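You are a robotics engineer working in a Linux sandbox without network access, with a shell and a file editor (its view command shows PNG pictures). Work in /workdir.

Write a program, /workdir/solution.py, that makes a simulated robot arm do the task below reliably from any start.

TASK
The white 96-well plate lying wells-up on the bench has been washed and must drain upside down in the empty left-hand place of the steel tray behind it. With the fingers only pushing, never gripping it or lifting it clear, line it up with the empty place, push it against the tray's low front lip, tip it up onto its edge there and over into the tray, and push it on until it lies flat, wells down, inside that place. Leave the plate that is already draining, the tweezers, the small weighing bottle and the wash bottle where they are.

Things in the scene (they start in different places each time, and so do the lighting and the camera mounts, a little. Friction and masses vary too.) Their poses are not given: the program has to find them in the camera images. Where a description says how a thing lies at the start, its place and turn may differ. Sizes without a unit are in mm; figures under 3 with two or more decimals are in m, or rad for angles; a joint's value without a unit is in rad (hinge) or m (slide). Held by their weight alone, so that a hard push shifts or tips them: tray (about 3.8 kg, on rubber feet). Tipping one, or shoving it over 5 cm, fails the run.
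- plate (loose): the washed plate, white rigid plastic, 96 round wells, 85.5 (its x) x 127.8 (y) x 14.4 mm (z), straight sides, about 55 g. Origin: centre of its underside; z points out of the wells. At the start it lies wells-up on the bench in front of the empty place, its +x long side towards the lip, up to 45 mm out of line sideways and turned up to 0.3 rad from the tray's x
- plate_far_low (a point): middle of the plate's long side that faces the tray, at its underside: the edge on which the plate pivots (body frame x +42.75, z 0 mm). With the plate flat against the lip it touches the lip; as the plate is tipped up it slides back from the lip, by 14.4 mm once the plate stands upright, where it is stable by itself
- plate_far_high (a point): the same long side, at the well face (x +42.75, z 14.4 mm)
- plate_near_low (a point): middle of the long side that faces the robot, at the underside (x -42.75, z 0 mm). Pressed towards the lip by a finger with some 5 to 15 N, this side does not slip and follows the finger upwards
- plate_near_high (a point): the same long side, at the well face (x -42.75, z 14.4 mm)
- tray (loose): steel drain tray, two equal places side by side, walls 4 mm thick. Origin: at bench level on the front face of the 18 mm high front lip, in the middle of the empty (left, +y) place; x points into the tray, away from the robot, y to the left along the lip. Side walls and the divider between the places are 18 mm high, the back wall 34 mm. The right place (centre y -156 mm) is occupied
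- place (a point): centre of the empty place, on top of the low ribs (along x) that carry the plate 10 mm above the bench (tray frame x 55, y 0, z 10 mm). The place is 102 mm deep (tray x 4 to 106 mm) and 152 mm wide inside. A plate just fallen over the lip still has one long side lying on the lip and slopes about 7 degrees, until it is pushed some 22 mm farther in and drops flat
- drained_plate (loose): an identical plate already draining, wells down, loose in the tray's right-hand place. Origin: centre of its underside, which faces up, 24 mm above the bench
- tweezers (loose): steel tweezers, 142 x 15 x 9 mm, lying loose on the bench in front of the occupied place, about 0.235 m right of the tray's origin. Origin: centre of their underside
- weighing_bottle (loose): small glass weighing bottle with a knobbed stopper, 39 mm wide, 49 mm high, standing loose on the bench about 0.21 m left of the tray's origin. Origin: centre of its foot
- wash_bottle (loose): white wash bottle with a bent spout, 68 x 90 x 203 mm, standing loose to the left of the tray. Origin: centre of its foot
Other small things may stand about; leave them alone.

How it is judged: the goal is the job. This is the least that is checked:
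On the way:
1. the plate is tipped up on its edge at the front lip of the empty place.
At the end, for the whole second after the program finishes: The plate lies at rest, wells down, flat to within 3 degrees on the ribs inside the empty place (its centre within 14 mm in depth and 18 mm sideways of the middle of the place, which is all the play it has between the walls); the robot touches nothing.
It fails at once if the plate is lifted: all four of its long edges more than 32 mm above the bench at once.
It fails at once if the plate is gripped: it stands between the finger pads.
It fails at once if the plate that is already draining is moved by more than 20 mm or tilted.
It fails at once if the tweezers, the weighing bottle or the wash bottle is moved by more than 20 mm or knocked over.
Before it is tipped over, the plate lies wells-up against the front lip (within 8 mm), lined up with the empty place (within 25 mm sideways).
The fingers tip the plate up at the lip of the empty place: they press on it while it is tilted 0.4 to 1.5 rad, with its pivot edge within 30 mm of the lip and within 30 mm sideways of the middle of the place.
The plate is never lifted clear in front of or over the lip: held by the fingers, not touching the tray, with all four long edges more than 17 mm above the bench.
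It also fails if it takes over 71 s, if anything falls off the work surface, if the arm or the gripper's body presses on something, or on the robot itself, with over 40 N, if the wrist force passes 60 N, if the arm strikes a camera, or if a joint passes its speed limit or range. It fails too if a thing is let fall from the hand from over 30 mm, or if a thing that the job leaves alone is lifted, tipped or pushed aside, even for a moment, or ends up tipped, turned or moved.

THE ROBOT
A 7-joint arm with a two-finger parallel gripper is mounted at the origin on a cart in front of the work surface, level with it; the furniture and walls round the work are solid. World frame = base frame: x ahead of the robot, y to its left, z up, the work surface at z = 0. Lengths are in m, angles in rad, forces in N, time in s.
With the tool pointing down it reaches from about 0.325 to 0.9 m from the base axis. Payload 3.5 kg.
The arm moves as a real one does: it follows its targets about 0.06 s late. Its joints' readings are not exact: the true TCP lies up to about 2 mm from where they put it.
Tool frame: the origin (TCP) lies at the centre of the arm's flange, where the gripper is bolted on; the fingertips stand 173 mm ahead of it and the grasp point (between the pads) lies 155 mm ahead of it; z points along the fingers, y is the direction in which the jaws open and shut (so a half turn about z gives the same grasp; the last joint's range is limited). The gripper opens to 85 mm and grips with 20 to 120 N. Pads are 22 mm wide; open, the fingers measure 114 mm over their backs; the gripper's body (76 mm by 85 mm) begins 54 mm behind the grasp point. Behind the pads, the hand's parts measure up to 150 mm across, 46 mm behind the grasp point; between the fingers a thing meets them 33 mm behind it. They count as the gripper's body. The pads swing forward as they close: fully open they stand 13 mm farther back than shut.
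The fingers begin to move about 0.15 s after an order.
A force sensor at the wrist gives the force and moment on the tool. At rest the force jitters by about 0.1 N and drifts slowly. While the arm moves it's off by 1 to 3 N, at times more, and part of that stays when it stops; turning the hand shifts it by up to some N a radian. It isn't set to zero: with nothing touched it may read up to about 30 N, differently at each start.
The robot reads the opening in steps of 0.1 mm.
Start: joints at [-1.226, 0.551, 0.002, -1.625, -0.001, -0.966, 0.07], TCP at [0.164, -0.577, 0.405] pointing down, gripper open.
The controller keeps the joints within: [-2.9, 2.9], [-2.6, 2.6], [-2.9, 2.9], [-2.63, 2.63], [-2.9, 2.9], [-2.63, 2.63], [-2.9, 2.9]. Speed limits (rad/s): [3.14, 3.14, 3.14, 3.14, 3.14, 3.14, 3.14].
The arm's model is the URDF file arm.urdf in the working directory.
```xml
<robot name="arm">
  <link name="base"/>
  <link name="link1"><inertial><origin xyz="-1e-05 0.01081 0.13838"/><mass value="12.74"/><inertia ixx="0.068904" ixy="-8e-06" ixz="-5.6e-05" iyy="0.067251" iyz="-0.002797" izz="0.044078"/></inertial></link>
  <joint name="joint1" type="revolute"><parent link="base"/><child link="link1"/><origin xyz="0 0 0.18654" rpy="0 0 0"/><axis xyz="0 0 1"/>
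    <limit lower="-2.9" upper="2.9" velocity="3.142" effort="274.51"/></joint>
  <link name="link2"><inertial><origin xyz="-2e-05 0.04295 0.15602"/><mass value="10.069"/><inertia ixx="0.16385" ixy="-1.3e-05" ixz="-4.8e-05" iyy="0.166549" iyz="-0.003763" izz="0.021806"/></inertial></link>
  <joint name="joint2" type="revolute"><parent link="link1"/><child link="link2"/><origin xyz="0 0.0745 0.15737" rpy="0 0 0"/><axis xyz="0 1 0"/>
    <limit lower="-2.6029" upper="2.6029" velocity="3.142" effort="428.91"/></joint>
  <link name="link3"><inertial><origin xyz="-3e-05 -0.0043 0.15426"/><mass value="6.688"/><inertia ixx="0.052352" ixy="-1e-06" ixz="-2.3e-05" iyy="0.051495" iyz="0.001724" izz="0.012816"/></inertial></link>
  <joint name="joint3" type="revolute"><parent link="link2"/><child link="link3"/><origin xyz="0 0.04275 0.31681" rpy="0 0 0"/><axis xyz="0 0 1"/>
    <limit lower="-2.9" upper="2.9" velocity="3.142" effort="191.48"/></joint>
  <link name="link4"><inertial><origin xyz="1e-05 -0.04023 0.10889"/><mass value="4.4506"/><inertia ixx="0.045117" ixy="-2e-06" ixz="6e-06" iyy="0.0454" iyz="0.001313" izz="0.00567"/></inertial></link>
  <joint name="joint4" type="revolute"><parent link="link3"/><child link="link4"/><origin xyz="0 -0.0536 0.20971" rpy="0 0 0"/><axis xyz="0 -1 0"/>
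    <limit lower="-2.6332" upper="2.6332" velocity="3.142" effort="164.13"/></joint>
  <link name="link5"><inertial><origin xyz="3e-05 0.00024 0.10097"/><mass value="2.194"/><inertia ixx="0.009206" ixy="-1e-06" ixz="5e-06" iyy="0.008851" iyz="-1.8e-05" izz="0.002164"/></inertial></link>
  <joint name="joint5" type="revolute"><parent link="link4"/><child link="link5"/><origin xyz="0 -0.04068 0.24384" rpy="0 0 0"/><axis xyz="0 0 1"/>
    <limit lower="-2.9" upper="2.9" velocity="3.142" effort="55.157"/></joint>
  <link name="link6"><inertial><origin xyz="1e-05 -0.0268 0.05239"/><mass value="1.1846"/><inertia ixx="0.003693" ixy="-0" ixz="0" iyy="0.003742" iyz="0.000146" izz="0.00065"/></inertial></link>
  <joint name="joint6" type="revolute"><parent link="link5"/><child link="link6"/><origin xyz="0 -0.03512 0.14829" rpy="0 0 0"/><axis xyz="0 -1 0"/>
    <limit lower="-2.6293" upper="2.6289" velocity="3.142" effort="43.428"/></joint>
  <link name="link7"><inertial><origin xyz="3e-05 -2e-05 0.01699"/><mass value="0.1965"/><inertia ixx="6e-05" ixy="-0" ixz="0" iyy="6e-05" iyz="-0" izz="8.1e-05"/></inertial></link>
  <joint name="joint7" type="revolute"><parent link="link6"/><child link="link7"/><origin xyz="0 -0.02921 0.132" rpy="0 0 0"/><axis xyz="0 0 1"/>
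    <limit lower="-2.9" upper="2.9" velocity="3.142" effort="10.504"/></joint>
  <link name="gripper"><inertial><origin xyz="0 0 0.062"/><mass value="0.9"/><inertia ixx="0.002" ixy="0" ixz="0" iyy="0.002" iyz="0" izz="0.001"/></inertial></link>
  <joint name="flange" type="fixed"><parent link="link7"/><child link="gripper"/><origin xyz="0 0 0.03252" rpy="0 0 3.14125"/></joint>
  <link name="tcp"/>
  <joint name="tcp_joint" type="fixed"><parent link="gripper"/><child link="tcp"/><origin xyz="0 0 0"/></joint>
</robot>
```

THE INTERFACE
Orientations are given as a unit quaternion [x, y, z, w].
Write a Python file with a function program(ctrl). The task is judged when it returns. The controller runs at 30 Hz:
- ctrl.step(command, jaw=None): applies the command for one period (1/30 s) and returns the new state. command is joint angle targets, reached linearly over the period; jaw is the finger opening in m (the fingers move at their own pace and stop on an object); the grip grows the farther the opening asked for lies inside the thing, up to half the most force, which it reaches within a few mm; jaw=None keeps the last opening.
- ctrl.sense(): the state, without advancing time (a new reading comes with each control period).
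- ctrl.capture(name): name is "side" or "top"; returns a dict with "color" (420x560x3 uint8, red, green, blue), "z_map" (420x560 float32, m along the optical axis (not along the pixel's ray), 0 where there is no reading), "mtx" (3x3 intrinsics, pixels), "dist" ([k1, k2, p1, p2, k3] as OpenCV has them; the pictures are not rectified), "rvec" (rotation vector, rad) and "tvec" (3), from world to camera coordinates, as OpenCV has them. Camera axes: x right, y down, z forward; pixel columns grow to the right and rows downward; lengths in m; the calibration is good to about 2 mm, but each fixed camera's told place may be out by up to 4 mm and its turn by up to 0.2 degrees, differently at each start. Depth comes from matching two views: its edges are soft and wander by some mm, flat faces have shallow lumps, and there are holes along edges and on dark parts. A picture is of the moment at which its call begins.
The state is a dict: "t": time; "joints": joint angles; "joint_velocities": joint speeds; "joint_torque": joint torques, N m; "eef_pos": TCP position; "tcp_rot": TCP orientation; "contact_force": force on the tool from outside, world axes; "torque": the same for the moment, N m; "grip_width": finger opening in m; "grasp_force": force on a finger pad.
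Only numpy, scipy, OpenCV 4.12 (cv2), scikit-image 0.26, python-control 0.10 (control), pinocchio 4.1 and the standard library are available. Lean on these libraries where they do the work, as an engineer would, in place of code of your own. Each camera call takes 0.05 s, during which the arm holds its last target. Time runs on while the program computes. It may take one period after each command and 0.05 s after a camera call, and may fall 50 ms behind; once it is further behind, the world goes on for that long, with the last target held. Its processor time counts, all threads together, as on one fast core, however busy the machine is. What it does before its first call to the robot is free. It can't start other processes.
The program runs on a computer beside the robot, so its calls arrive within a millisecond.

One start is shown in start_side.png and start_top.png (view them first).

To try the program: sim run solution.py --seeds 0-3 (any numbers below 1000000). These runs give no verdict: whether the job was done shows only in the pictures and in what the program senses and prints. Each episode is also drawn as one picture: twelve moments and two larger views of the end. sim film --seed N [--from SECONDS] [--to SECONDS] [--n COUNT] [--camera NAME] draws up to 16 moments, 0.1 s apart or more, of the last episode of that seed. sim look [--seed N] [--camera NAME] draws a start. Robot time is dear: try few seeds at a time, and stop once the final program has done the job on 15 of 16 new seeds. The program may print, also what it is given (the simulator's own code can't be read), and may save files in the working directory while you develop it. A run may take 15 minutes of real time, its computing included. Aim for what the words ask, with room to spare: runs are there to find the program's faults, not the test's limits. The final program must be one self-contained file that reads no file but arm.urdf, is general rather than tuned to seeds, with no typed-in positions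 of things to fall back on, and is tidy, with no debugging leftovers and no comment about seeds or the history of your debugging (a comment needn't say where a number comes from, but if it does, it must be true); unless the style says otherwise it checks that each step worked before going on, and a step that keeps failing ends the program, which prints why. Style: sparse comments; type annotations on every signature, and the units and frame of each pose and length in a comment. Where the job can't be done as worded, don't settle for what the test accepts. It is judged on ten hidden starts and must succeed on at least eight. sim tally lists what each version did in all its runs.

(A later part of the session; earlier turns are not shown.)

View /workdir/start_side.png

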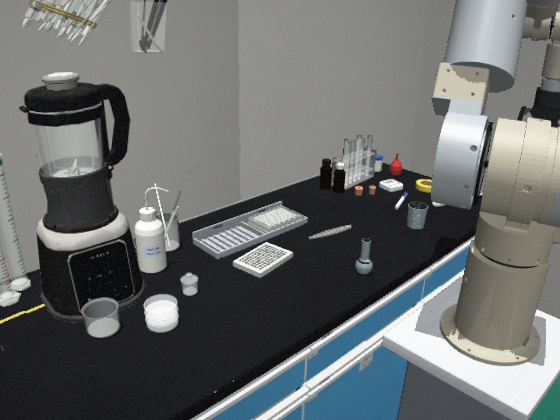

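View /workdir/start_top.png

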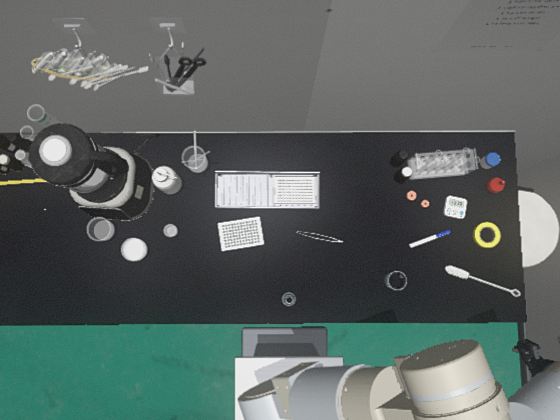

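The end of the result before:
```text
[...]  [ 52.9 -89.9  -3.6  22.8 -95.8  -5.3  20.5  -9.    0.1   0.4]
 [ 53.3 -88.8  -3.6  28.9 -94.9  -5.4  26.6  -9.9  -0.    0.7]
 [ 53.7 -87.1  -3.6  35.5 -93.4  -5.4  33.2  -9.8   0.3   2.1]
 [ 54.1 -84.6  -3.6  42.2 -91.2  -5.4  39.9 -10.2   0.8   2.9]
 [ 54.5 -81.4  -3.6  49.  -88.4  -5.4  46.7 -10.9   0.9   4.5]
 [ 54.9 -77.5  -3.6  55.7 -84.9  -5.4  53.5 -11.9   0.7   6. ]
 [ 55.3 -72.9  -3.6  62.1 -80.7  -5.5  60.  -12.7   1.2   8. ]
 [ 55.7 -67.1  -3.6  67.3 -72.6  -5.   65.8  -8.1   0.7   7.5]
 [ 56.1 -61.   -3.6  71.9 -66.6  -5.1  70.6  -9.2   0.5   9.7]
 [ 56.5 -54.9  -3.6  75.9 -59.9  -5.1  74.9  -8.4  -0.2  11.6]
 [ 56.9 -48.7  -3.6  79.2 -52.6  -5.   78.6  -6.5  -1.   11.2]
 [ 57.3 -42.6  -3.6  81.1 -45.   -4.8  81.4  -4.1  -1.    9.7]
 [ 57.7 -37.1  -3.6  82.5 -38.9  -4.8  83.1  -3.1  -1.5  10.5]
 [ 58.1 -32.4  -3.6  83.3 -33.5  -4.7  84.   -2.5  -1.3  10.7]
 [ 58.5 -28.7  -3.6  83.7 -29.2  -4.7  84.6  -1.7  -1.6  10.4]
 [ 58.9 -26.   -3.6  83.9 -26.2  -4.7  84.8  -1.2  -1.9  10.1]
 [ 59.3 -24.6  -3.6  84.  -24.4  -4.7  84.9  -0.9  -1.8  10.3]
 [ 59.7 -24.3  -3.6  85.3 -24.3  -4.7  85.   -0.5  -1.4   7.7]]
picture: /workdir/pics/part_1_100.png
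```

```bash
cd /workdir; sim film --seed 100 --from 26.9 --to 28.4 --n 16 --camera side; python - <<'E'
import cv2,numpy as np,glob
for k,f in enumerate(sorted(glob.glob('/workdir/pics/part_*_100.png'))):
    im=cv2.imread(f);t=[cv2.resize(im[r*225+95:r*225+140,c*300+120:c*300+180],None,fx=6,fy=6,interpolation=cv2.INTER_CUBIC) for r in range(4) for c in range(4)]
    cv2.imwrite(f'/workdir/dev/z{k}.png',cv2.convertScaleAbs(np.vstack([np.hstack(t[i:i+4]) for i in range(0,16,4)]),alpha=2));print(f)
E
```

View /workdir/dev/z0.png

View /workdir/dev/z1.png

```text
picture: /workdir/pics/part_2_100.png
/workdir/pics/part_1_100.png
/workdir/pics/part_2_100.png
```

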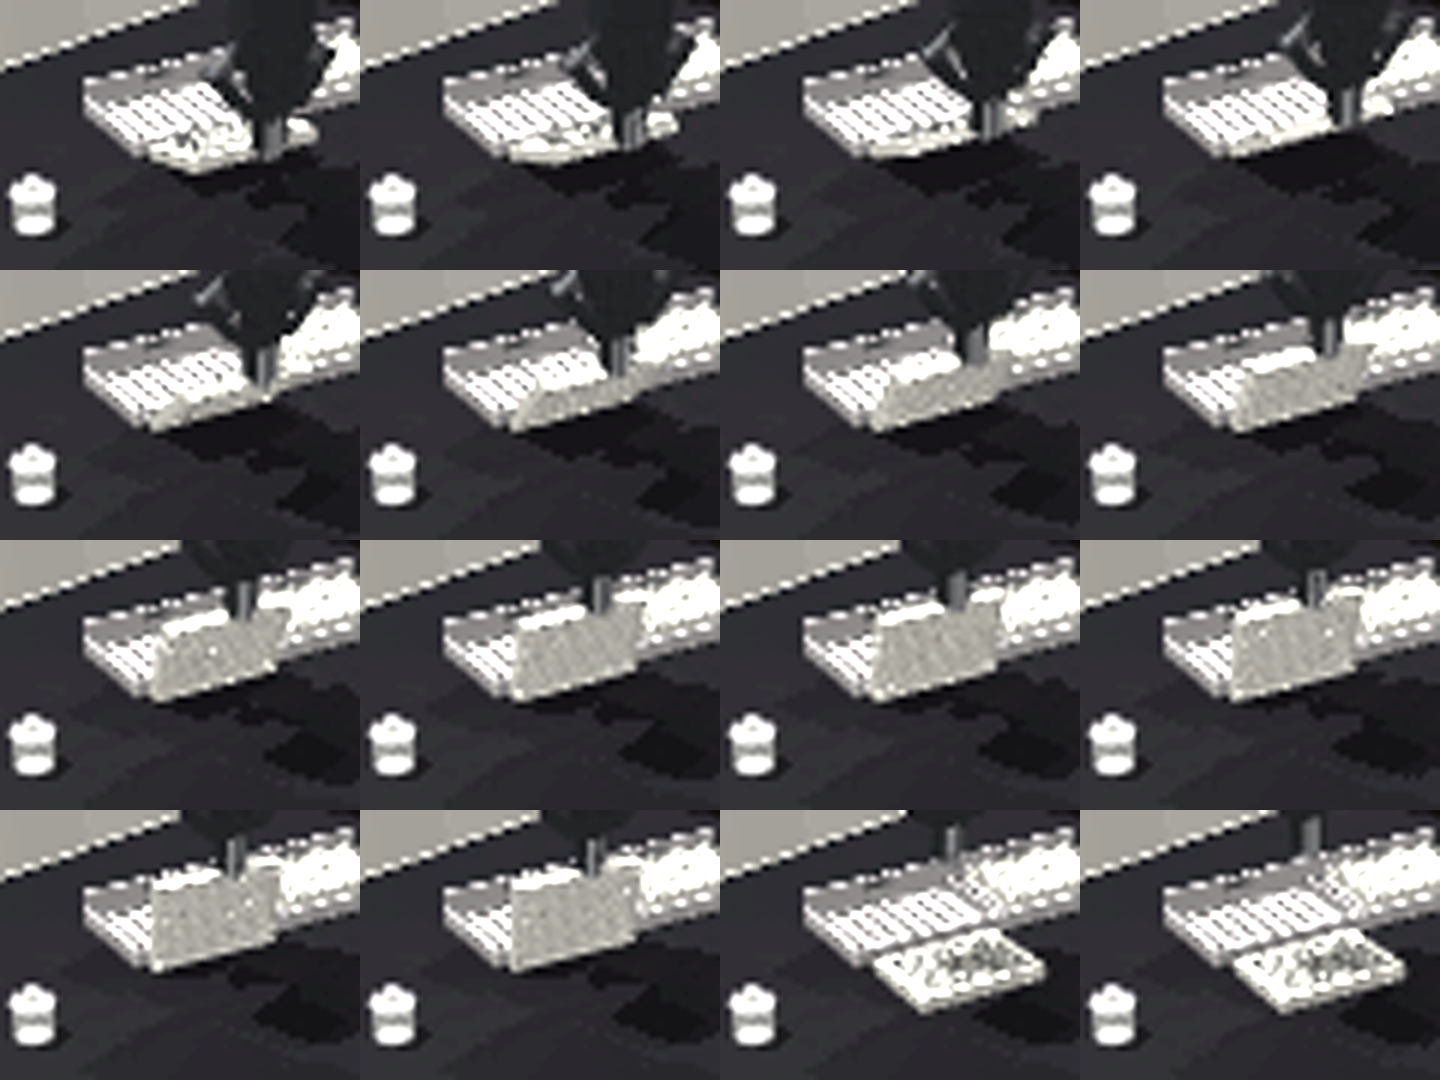

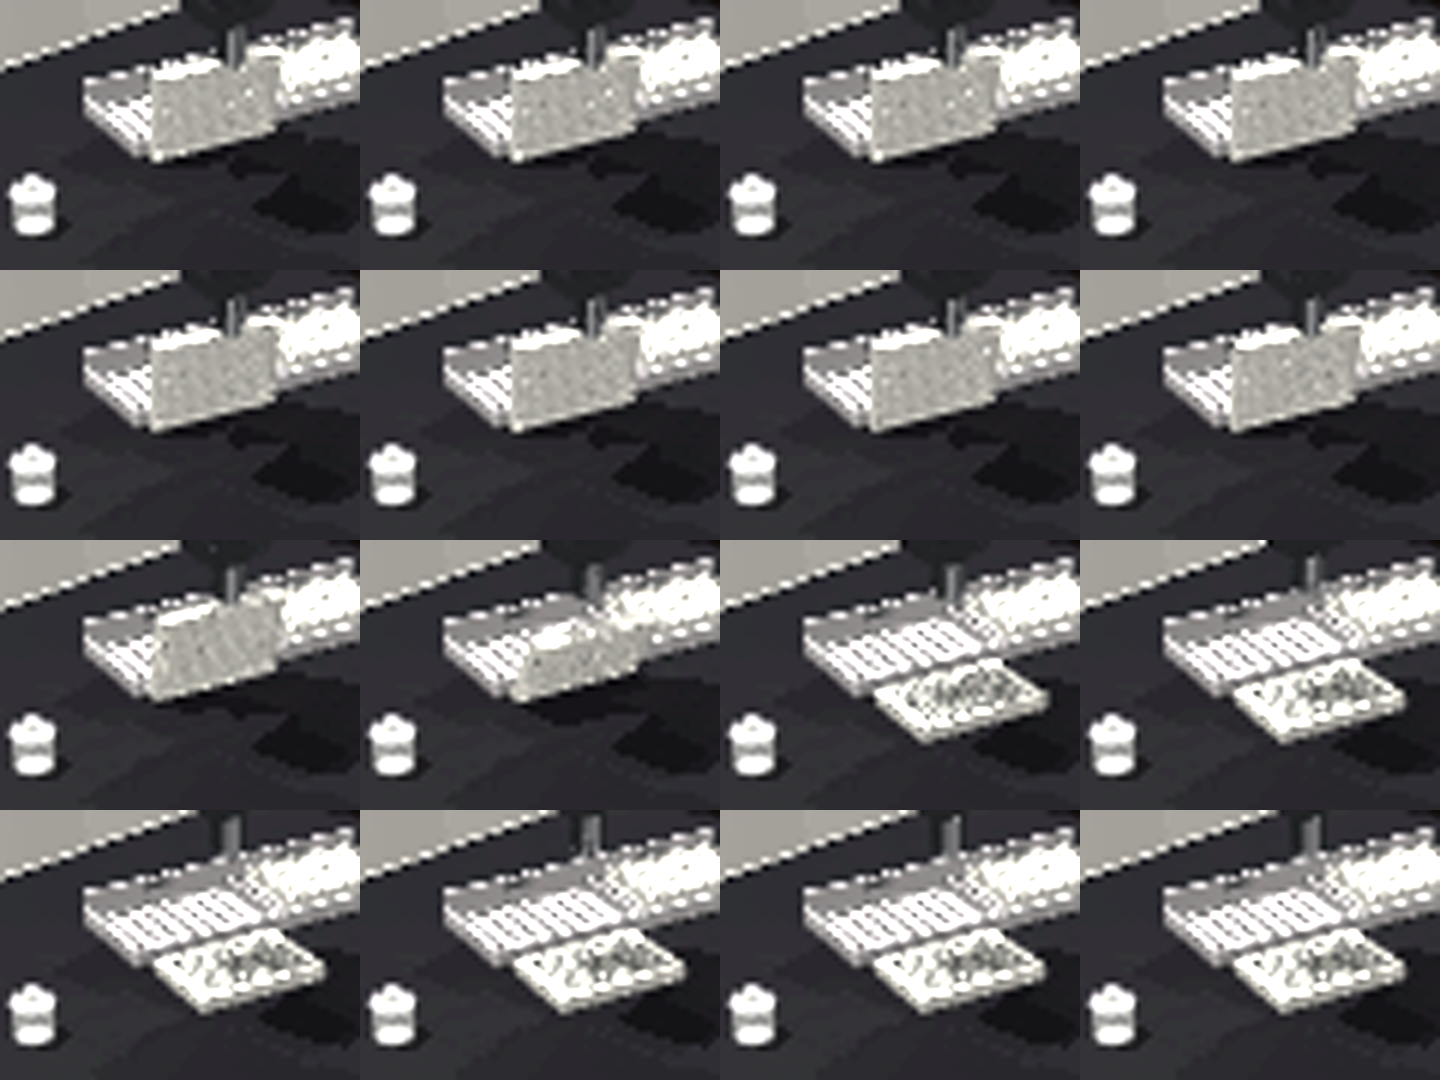

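```bash
cd /workdir; sim film --seed 100 --from 27.2 --to 59.5 --n 2 --camera side;sim film --seed 100 --from 27.2 --to 59.5 --n 2 --camera top; sim film --seed 100 --from 25.2 --to 57.5 --n 2 --camera side; python - <<'E'
import cv2,numpy as np,glob
r=[]
for k in(3,5):
    im=cv2.imread(f'/workdir/pics/part_{k}_100.png');print(im.shape);w=im.shape[1]//2;s=w/300
    r.append(np.hstack([cv2.resize(im[int(92*s):int(132*s),int(c*w+132*s):int(c*w+178*s)],(690,600),interpolation=cv2.INTER_CUBIC) for c in(0,1)]))
cv2.imwrite('/workdir/dev/z0.png',cv2.convertScaleAbs(np.vstack(r),alpha=1.7))
E
```

View /workdir/dev/z0.png

```text
picture: /workdir/pics/part_3_100.png
picture: /workdir/pics/part_4_100.png
picture: /workdir/pics/part_5_100.png
(450, 1200, 3)
(450, 1200, 3)
```

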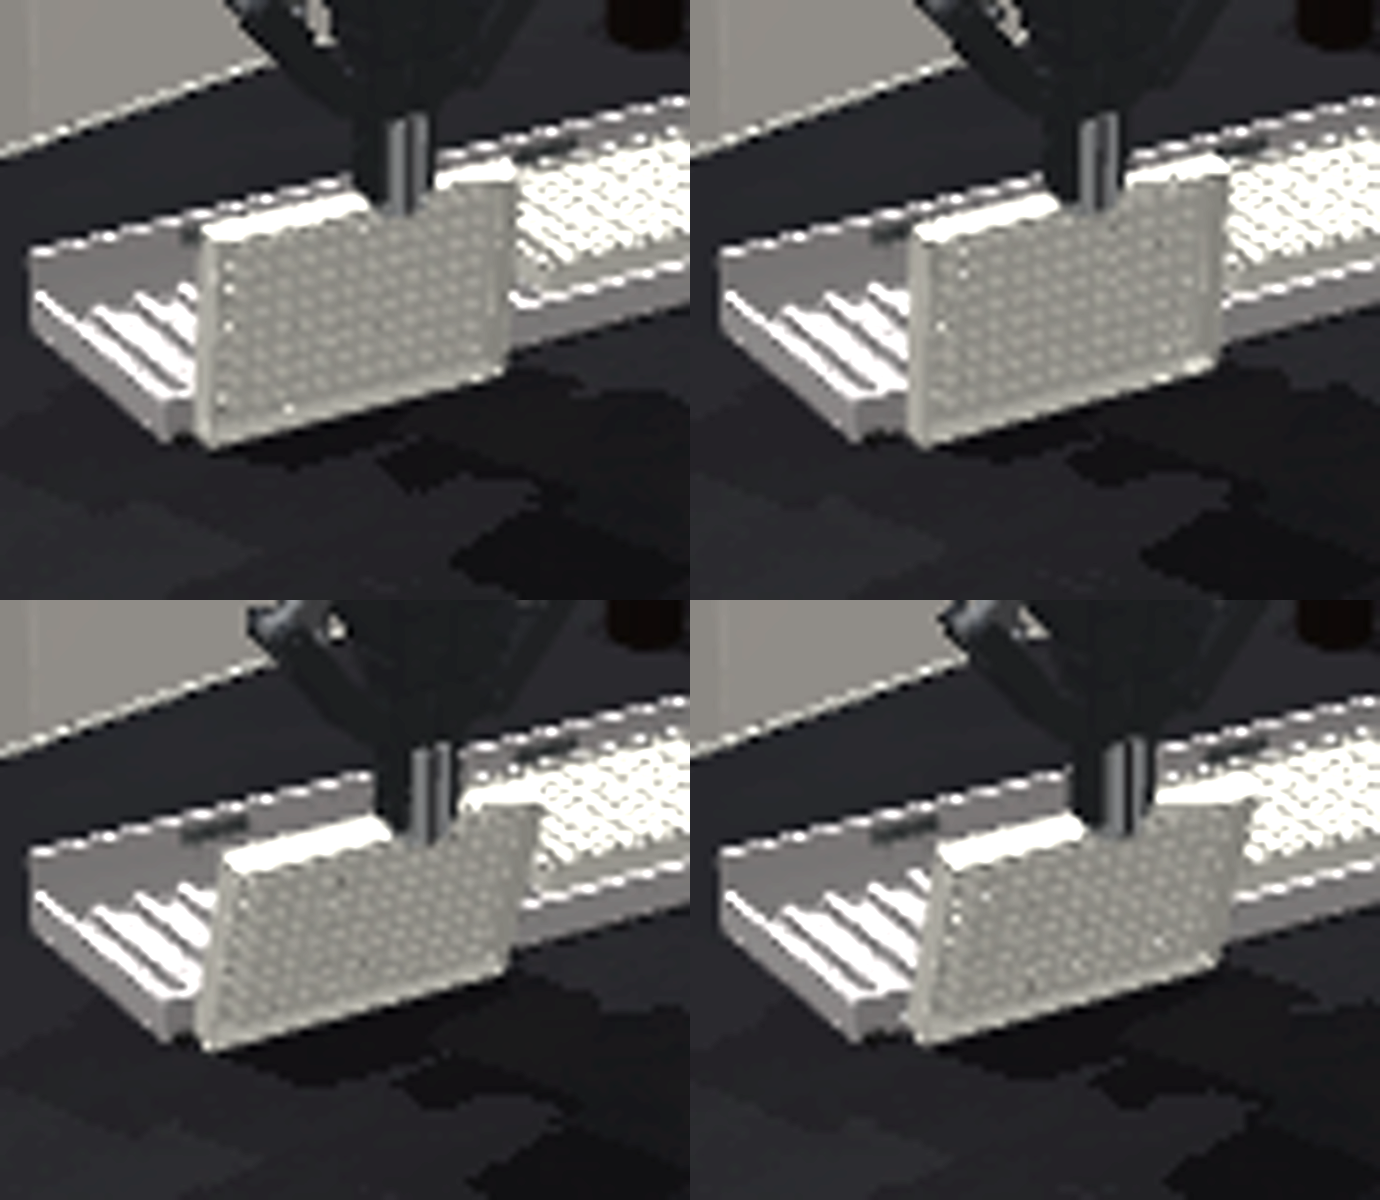

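```bash
cd /workdir; python - <<'E'
s=open('solution.py').read()
def rep(a,b):
    global s
    assert s.count(a)==1,a
    s=s.replace(a,b)
rep("0.011, 0.009  #","0.011, 0.007  #")
a=s.index("def arc(");b=s.index("class Job")
s=s[:a]+'''def arc(tilt: float) -> Array:
    """Where the fingers' front edge belongs at a tilt (rad) of the plate; m, tray frame."""
    cos, sin = np.cos(tilt), np.sin(tilt)
    rise = max(LOW_Z * cos, -PLATE_Z * cos)  # past upright, the plate's rear edge is highest
    return np.array([-PLATE_X * cos - (PLATE_Z - LOW_Z) * sin, 0.0, PLATE_X * sin + rise])


'''+s[b:]
a=s.index("        squeeze = hand.target[0]");b=s.index("        hand.slide(hand.target - (max")
s=s[:a]+'''        squeeze = hand.target[0] - hand.position[0]  # m, commanded past the arc
        shift = hand.target - arc(0.0) - squeeze * X  # m, from the arc to the tip
        gain = 0.0006  # m/s per N
        rising = (1 - np.cos(np.linspace(0, np.pi, round(8.5 / DT)))) / 2
        # Rocking past upright and back frees a lower edge that has caught on the lip.
        tilts = np.radians(np.r_[94 * rising, 94 - 4 * ease(0.8)])
        slack = 0
        for tilt in tilts:
            inward = np.array([np.cos(tilt), 0.0, -np.sin(tilt)])
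            press = -hand.force @ inward
            slack = slack + 1 if press < 0.2 * TIP_FORCE else 0
            if slack * DT > 0.7:
                break
            wanted = np.interp(np.degrees(tilt), [55, 75], [TIP_FORCE, 0.6 * TIP_FORCE])
            squeeze += gain * (wanted - press) * DT
            shift[1] += gain * hand.force[1] * DT
            hand.step(arc(tilt) + shift + squeeze * inward)
'''+s[b:]
open('solution.py','w').write(s)
E
sim run dev/wrap.py --seeds 100 | grep -vE "drawn|printed"; sim run dev/wrap.py --seeds 103 | grep -vE "drawn|printed"; python - <<'E'
import pickle,numpy as np
np.set_printoptions(precision=1,suppress=True,linewidth=170)
for k in('569_10','595_-40'):
    L=pickle.load(open(f'/workdir/dev/r_{k}.pkl','rb'))['log'];print(L[L[:,-1]>0][-150::7,:10])
E
```

```text
seed 100: ran (71.62 s, 0.22 s of it while the program computed)
  peaks (forces smoothed over 0.04 s; joint_speed as a share of its limit): {'wrist_N': 15.41, 'joint_speed': 0.35}
    tray [ 569.    10.9 -228.3] plate [-68.2   8.8 245.4] side-top [-1.1 11.9  3.7]
      3.0-  6.5 feel_height [-140.7    8.8] -> -0.2
      6.5-  6.5 correct_frame [-0.  -0.  -0.2] -> None
      9.8- 12.1 lean -> None
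     13.9- 14.0 follow_plate [-42.8   0.    0. ] -> [-45.5   5.1  11.1]
     17.4- 18.4 lean -> None
     18.4- 18.4 correct_frame [-3.1 -0.  -0. ] -> None
     14.0- 28.7 tip_up -> False
     29.8- 29.8 follow_plate [-42.8   0.    0. ] -> [-57.7   6.8 -15.9]
     34.6- 34.6 follow_plate [-57.7  -0.4 -15.9] -> [-57.3  -7.1 -15. ]
     34.6- 34.6 correct_frame [0.  6.7 0. ] -> None
     39.4- 39.4 follow_plate [-57.3  -0.4 -15. ] -> [-57.2  -0.5 -14.7]
     39.4- 39.4 correct_frame [0.  0.1 0. ] -> None
     43.6- 44.4 lean -> None
     46.2- 46.2 follow_plate [-42.8   0.    0. ] -> [-44.4  -0.5 -11.3]
     50.0- 51.0 lean -> None
     51.0- 51.0 correct_frame [1. 0. 0.] -> None
     46.2- 61.4 tip_up -> True
     61.4- 65.0 push_over -> True
    Stopped: out of time.
    shares [0.99, 1.0, 1.0, 1.0, 1.0, 1.0, 1.0, 1.0, 1.0, 1.0, 1.0, 1.0, 1.0] counts [0, 472, 0] end 70.2
    tip force 2.3..16.0 end pos [-20.4  -0.7  85.1]
    key 569_10
1 run
seed 103: ran (55.44 s, 0.23 s of it while the program computed)
  peaks (forces smoothed over 0.04 s; joint_speed as a share of its limit): {'wrist_N': 14.47, 'joint_speed': 0.34}
    tray [595.5 -40.1 179.5] plate [-70.5 -35.8  96.9] side-top [-2.7 -3.2 -2.2]
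      2.6-  6.2 feel_height [-140.8  -35.8] -> -0.3
      6.2-  6.2 correct_frame [-0.  -0.  -0.3] -> None
     12.2- 12.2 follow_plate [-70.5   2.7  96.9] -> [-66.7  10.   35.3]
     12.2- 12.2 correct_frame [-0.  -8.3 -0. ] -> None
     17.0- 17.1 follow_plate [-66.7   1.   35.3] -> [-68.3   0.6  16.5]
     17.1- 17.1 correct_frame [0.  0.6 0. ] -> None
     21.3- 22.2 lean -> None
     24.0- 24.0 follow_plate [-42.8   0.    0. ] -> [-44.    0.1   5. ]
     27.4- 28.1 lean -> None
     28.1- 28.1 correct_frame [-4.2 -0.  -0. ] -> None
     24.0- 38.5 tip_up -> True
     38.5- 42.1 push_over -> True
     48.0- 51.1 feel_height [40.  0.] -> 24.4
     42.1- 51.1 push_in -> True
    Done: the plate lies flat in the empty place.
    shares [1.0, 1.0, 1.0, 1.0, 1.0, 1.0, 1.0, 1.0, 1.0] counts [285, 0] end 52.3
    tip force 4.9..15.0 end pos [-20.3  -0.2  85.1]
    key 595_-40
1 run
[[ 55.3 -72.2   0.6  62.9 -79.5  -1.4  60.7  -9.9  -1.5  -0.1]
 [ 55.5 -68.3   0.5  66.3 -73.8  -1.   64.6  -8.2   0.5   6.8]
 [ 55.8 -64.3   0.6  69.5 -70.1  -1.1  67.9  -8.8  -0.4   8.5]
 [ 56.  -60.1   0.6  72.5 -65.9  -1.1  71.1  -8.9   0.2  10.3]
 [ 56.2 -56.    0.5  75.4 -61.2  -1.   74.2  -8.2  -0.3  10.8]
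 [ 56.5 -51.7   0.5  78.  -56.1  -0.9  77.   -6.6  -0.8  10.2]
 [ 56.7 -47.3   0.4  80.2 -50.8  -0.8  79.5  -4.3  -1.6   8.3]
 [ 56.9 -42.9   0.2  81.5 -45.   -0.7  81.6  -2.6  -1.5   6. ]
 [ 57.1 -38.6   0.1  82.6 -40.4  -0.7  82.8  -2.5  -0.8   7. ]
 [ 57.4 -34.5  -0.   83.4 -36.   -0.7  83.7  -2.2  -0.5   6.2]
 [ 57.6 -30.7  -0.1  83.9 -31.9  -0.7  84.4  -0.9  -0.4   7.5]
 [ 57.9 -27.3  -0.1  84.2 -28.1  -0.7  84.8  -0.9  -0.6   6.8]
 [ 58.1 -24.2  -0.2  84.4 -24.7  -0.7  85.   -0.5  -0.6   7.2]
 [ 58.3 -21.5  -0.2  84.5 -21.8  -0.7  85.1  -0.2  -0.2   6.8]
 [ 58.5 -19.3  -0.3  84.9 -19.7  -0.7  85.1  -0.4  -0.5   4.5]
 [ 58.8 -17.6  -0.3  84.9 -18.   -0.7  85.1  -0.8  -0.1   6.4]
 [ 59.  -16.4  -0.3  85.1 -17.3  -0.7  85.2  -1.5   0.    6.5]
 [ 59.2 -15.7  -0.3  85.3 -16.4  -0.7  85.3  -1.5   0.2   6.7]
 [ 59.5 -15.5  -0.3  85.3 -16.1  -0.7  85.4  -1.3   0.    6.2]
 [ 59.7 -16.8  -0.3  85.2 -16.2  -0.7  85.4  -1.4   0.6   7.3]
 [ 60.  -19.8  -0.1  85.1 -18.5  -0.8  85.1  -1.    1.6   7.1]
 [ 60.2 -21.4   0.   85.  -20.2  -0.7  85.1   0.3   0.9   7.3]]
[[ 32.4 -71.6   0.2  62.1 -78.    0.1  60.4  -9.9   0.1   6.1]
 [ 32.6 -67.9   0.3  65.6 -74.4   0.   64.1 -10.4   0.3   7.2]
 [ 32.9 -64.    0.3  68.9 -70.5  -0.   67.6 -10.3   0.4   8.4]
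 [ 33.1 -60.    0.4  72.1 -66.2  -0.1  70.8 -10.1   0.3  10.3]
 [ 33.3 -55.9   0.5  75.1 -61.3  -0.1  74.1  -9.    0.9  10.8]
 [ 33.6 -51.6   0.5  77.7 -56.1  -0.1  77.   -7.1   0.4  10.7]
 [ 33.8 -47.3   0.6  79.9 -50.3  -0.2  79.6  -5.1   0.4   8.5]
 [ 34.  -42.8   0.6  81.2 -44.7  -0.2  81.6  -2.8   0.1   6.7]
 [ 34.3 -38.6   0.7  82.3 -40.1  -0.2  82.9  -2.6   0.8   6.9]
 [ 34.5 -34.5   0.8  83.1 -35.6  -0.2  83.8  -2.   -0.    7.2]
 [ 34.7 -30.7   0.8  83.7 -31.5  -0.2  84.4  -1.6   0.3   6.8]
 [ 35.  -27.3   0.8  84.  -27.7  -0.2  84.8  -0.8  -0.1   6.6]
 [ 35.2 -24.2   0.8  84.1 -24.3  -0.2  85.   -0.7   0.3   7.2]
 [ 35.4 -21.5   0.8  84.2 -21.4  -0.2  85.   -0.7  -0.2   6.5]
 [ 35.7 -19.3   0.8  84.5 -19.3  -0.2  85.1  -0.8  -0.2   4.8]
 [ 35.9 -17.6   0.8  84.7 -18.4  -0.2  85.2  -2.4  -0.5   6.5]
 [ 36.1 -16.4   0.8  84.8 -17.   -0.2  85.4  -2.5   0.    6.2]
 [ 36.4 -15.7   0.8  84.9 -16.2  -0.2  85.5  -2.2   0.1   6.4]
 [ 36.6 -15.5   0.8  85.  -15.8  -0.2  85.5  -2.    0.2   6.1]
 [ 36.8 -16.8   0.8  84.8 -16.   -0.2  85.5  -2.1  -0.2   7.1]
 [ 37.1 -19.8   0.7  84.7 -18.4  -0.1  85.2  -1.3  -2.1   7. ]
 [ 37.3 -21.4   0.4  84.6 -20.1  -0.1  85.1  -0.1  -1.1   6.1]]
```

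```bash
cd /workdir; python - <<'E'
import pickle,numpy as np
np.set_printoptions(precision=1,suppress=True,linewidth=170)
L=pickle.load(open(f'/workdir/dev/r_569_10.pkl','rb'))['log'];print(L[(L[:,0]>22)&(L[:,0]<28.4),:10][::4])
E
sim film --seed 100 --from 26.9 --to 27.7 --n 2 --camera side;sim film --seed 100 --from 59.5 --to 60.3 --n 2 --camera side;  python - <<'E'
import cv2,numpy as np,glob,os
r=[]
for f in sorted(glob.glob('/workdir/pics/part_*_100.png'),key=os.path.getmtime)[-2:]:
    im=cv2.imread(f);w=im.shape[1]//2;s=w/300
    r.append(np.hstack([cv2.resize(im[int(92*s):int(132*s),int(c*w+132*s):int(c*w+178*s)],(690,600),interpolation=cv2.INTER_CUBIC) for c in(0,1)]))
cv2.imwrite('/workdir/dev/z0.png',cv2.convertScaleAbs(np.vstack(r),alpha=1.7))
E
```

View /workdir/dev/z0.png

```text
[[ 22.  -80.1   9.3  50.5 -86.7   7.3  48.2 -10.4  -0.3   5. ]
 [ 22.2 -78.6   9.3  52.9 -85.4   7.3  50.7 -11.2   0.4   5.2]
 [ 22.3 -77.    9.3  55.4 -84.1   7.3  53.1 -11.4  -0.    5.7]
 [ 22.4 -75.4   9.3  57.8 -82.7   7.3  55.5 -12.    0.5   6.9]
 [ 22.6 -73.6   9.4  60.1 -81.2   7.3  57.9 -12.3   0.3   7.9]
 [ 22.7 -71.6   9.4  62.3 -76.6   7.9  60.7  -8.3  -0.9   8.8]
 [ 22.8 -69.5   9.3  64.3 -74.9   7.7  62.6  -9.3   0.8   7.3]
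 [ 23.  -67.3   9.3  66.2 -72.9   7.6  64.5  -9.3   0.3   8. ]
 [ 23.1 -65.    9.4  68.1 -70.7   7.6  66.5  -9.3   0.4   8.6]
 [ 23.2 -62.8   9.4  69.9 -68.5   7.6  68.4  -9.5   0.2   8.9]
 [ 23.4 -60.4   9.4  71.6 -66.2   7.6  70.2  -9.1  -0.4   9.7]
 [ 23.5 -58.1   9.4  73.3 -63.7   7.7  72.   -9.9  -0.5  10.4]
 [ 23.6 -55.7   9.4  75.  -60.9   7.7  73.7  -7.9  -0.8   9.9]
 [ 23.8 -53.3   9.3  76.4 -58.2   7.7  75.4  -7.5  -0.4  10.9]
 [ 23.9 -50.9   9.3  77.8 -55.3   7.8  76.9  -7.2  -0.3  10.7]
 [ 24.  -48.4   9.3  79.1 -52.3   7.8  78.3  -6.3  -0.5  10.1]
 [ 24.2 -45.9   9.2  80.2 -49.2   7.9  79.7  -4.8  -1.4   8.7]
 [ 24.3 -43.4   9.1  81.1 -45.8   8.   81.   -3.5  -1.2   7. ]
 [ 24.4 -40.9   9.   81.7 -43.    7.9  81.9  -2.8  -1.4   6.2]
 [ 24.6 -38.5   8.9  82.3 -40.6   7.8  82.5  -3.7  -0.7   8. ]
 [ 24.7 -36.2   8.8  82.9 -38.2   7.7  83.2  -2.9  -1.    8.8]
 [ 24.8 -34.    8.7  83.4 -35.8   7.5  83.8  -3.2  -1.4   9.2]
 [ 25.  -31.8   8.6  83.9 -33.5   7.3  84.4  -2.4  -1.6   9.6]
 [ 25.1 -29.7   8.5  84.3 -31.2   7.1  84.8  -2.7  -1.8   9. ]
 [ 25.2 -27.8   8.4  84.7 -29.1   6.9  85.2  -2.7  -1.9   9. ]
 [ 25.4 -25.9   8.2  85.  -27.1   6.7  85.6  -2.3  -2.    8.8]
 [ 25.5 -24.2   8.   85.2 -25.2   6.5  85.8  -1.8  -2.3   9.5]
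 [ 25.6 -22.6   7.9  85.4 -23.5   6.4  86.1  -1.9  -1.7   8.8]
 [ 25.8 -21.2   7.7  85.6 -21.9   6.2  86.2  -1.7  -2.5   8.2]
 [ 25.9 -19.9   7.5  86.  -20.6   6.1  86.4  -0.9  -2.1   6.9]
 [ 26.  -18.8   7.4  86.2 -19.4   5.9  86.6  -0.9  -2.    6. ]
 [ 26.2 -17.8   7.2  86.3 -18.3   5.8  86.7  -1.2  -1.8   5.9]
 [ 26.3 -17.    7.1  86.4 -17.5   5.7  86.7  -1.1  -1.8   6. ]
 [ 26.4 -16.3   6.9  86.4 -17.1   5.7  86.8  -1.8  -1.2   6.3]
 [ 26.6 -15.9   6.9  86.5 -16.6   5.7  86.8  -1.8  -1.    6.2]
 [ 26.7 -15.6   6.8  86.5 -16.2   5.6  86.9  -2.   -0.7   6.6]
 [ 26.8 -15.4   6.8  86.6 -16.    5.6  86.9  -1.8  -0.6   6.4]
 [ 27.  -15.5   6.7  86.6 -15.9   5.6  86.9  -1.8  -0.6   6.2]
 [ 27.1 -16.3   6.7  86.5 -16.    5.6  86.9  -1.6  -0.5   6.6]
 [ 27.2 -17.9   6.7  86.4 -16.6   5.5  86.7  -1.2   0.9   8.4]
 [ 27.4 -19.8   6.8  86.3 -18.2   5.6  86.7  -1.    1.6   7.2]
 [ 27.5 -21.    6.9  86.2 -19.8   5.7  86.5  -1.1   1.2   6.7]
 [ 27.6 -21.4   7.   86.2 -20.6   5.7  86.5  -0.9   1.3   7. ]
 [ 27.8 -21.4   7.   87.2 -20.7   5.7  86.6  -0.4   0.7   4.5]
 [ 27.9 -21.4   7.   88.4 -21.3   5.5  87.3  -0.5  -0.    0.4]
 [ 28.  -21.4   7.   89.3 -21.6   5.8  88.7   0.2  -0.4   0.4]
 [ 28.2 -21.4   7.   93.8 -22.5   5.9  90.3  -0.6  -0.6  -0.9]
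 [ 28.3 -21.4   7.  102.3 -21.9   6.5  98.8  -0.3   0.5   0.4]]
picture: /workdir/pics/part_6_100.png
picture: /workdir/pics/part_7_100.png
```

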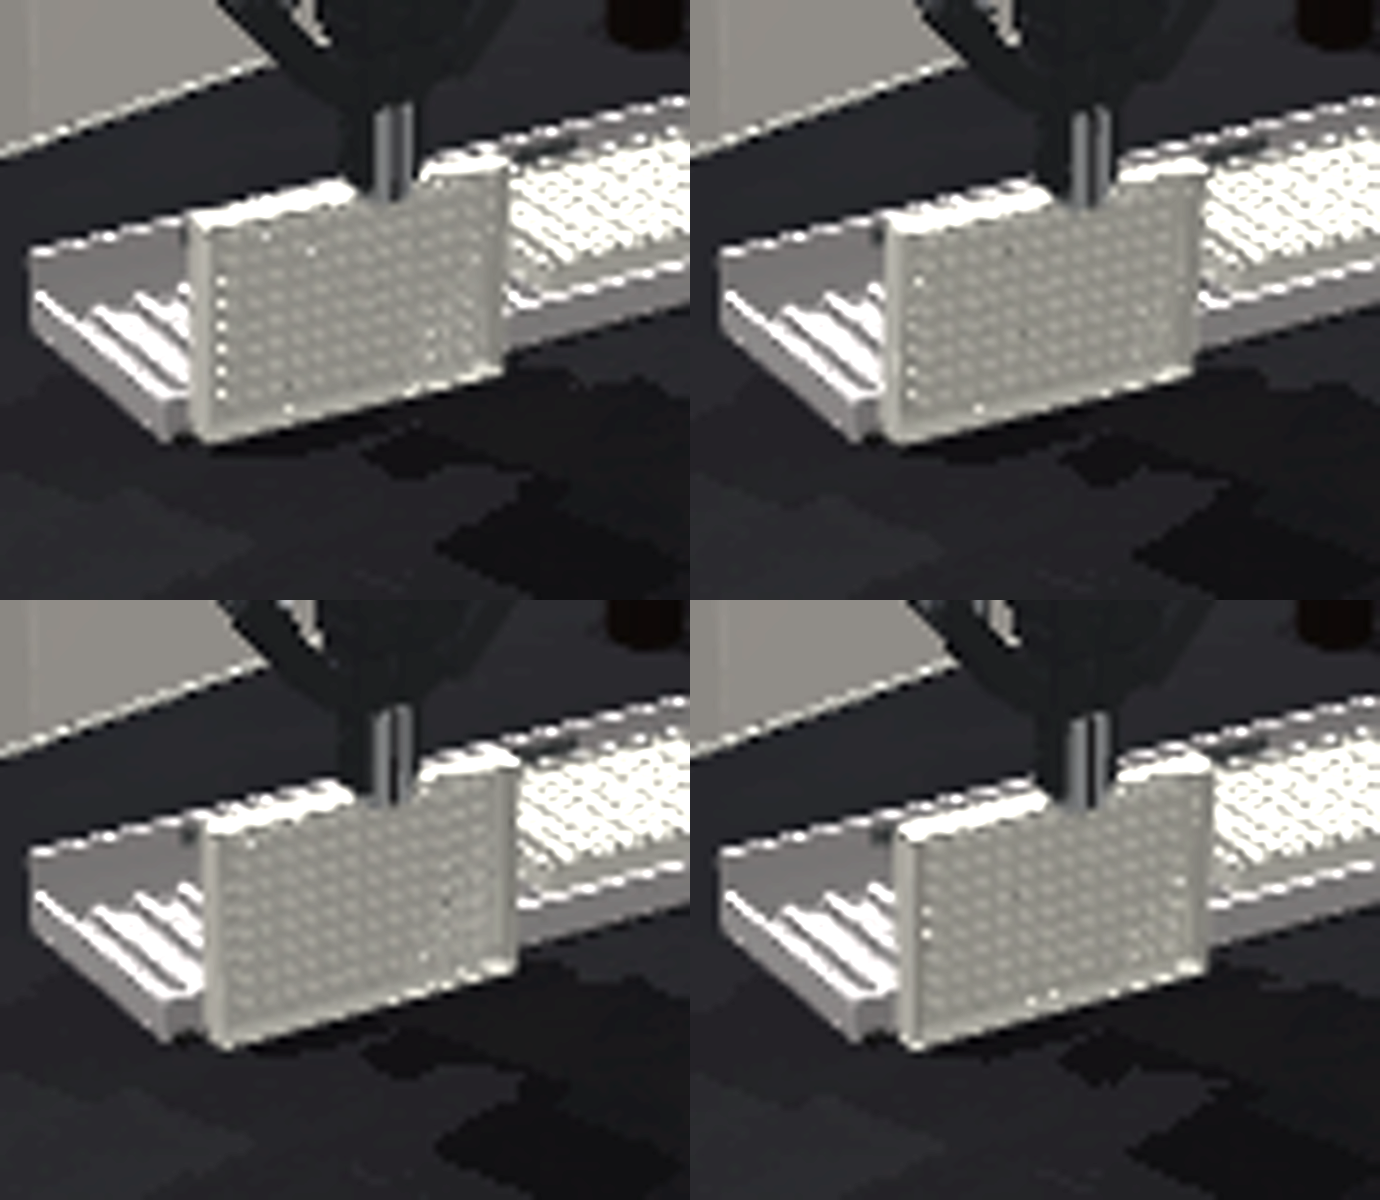

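```bash
cd /workdir; python - <<'E'
import pickle,numpy as np,cv2,glob,sys
sys.path.insert(0,'.');import solution as S
ims=[];tops=[]
for f in glob.glob('dev/r_*.pkl'):
    d=pickle.load(open(f,'rb'));s=d['shots'][-2][1];v=S.View(s);t=d['side']
    Z,Y=np.meshgrid(np.arange(.03,-.015,-.00025),np.arange(.11,-.26,-.00025),indexing='ij')
    P=np.dstack([np.dstack([0*Y,Y])@S.turn(t[2]).T+t[:2],Z]).reshape(-1,3)
    uv=cv2.projectPoints(P,s['rvec'],s['tvec'],s['mtx'],s['dist'])[0].reshape(*Y.shape,2).astype('f4')
    ims.append(cv2.remap(v.grey,uv[...,0],uv[...,1],cv2.INTER_CUBIC))
    X,Y=np.meshgrid(np.arange(.03,-.015,-.00025),np.arange(.11,-.26,-.00025),indexing='ij')
    tops.append(S.View(d['shots'][-1][1]).brightness(np.dstack([X,Y])@S.turn(d['tray'][2]).T+d['tray'][:2],0.003))
o=np.vstack([np.median(ims,0)*1.6,np.median(tops,0)]+[i*1.6 for i in ims[:4]]).clip(0,255).astype('u1');o=cv2.cvtColor(o,cv2.COLOR_GRAY2BGR)
for y in(80,70,64,0,-64,-76):
    u=int((110-y)*4);o[:15,u]=(0,0,255);o[165:195,u]=(0,0,255);cv2.putText(o,str(y),(u-8,28),0,.4,(0,0,255))
cv2.imwrite('dev/z0.png',o)
E
```

View /workdir/dev/z0.png

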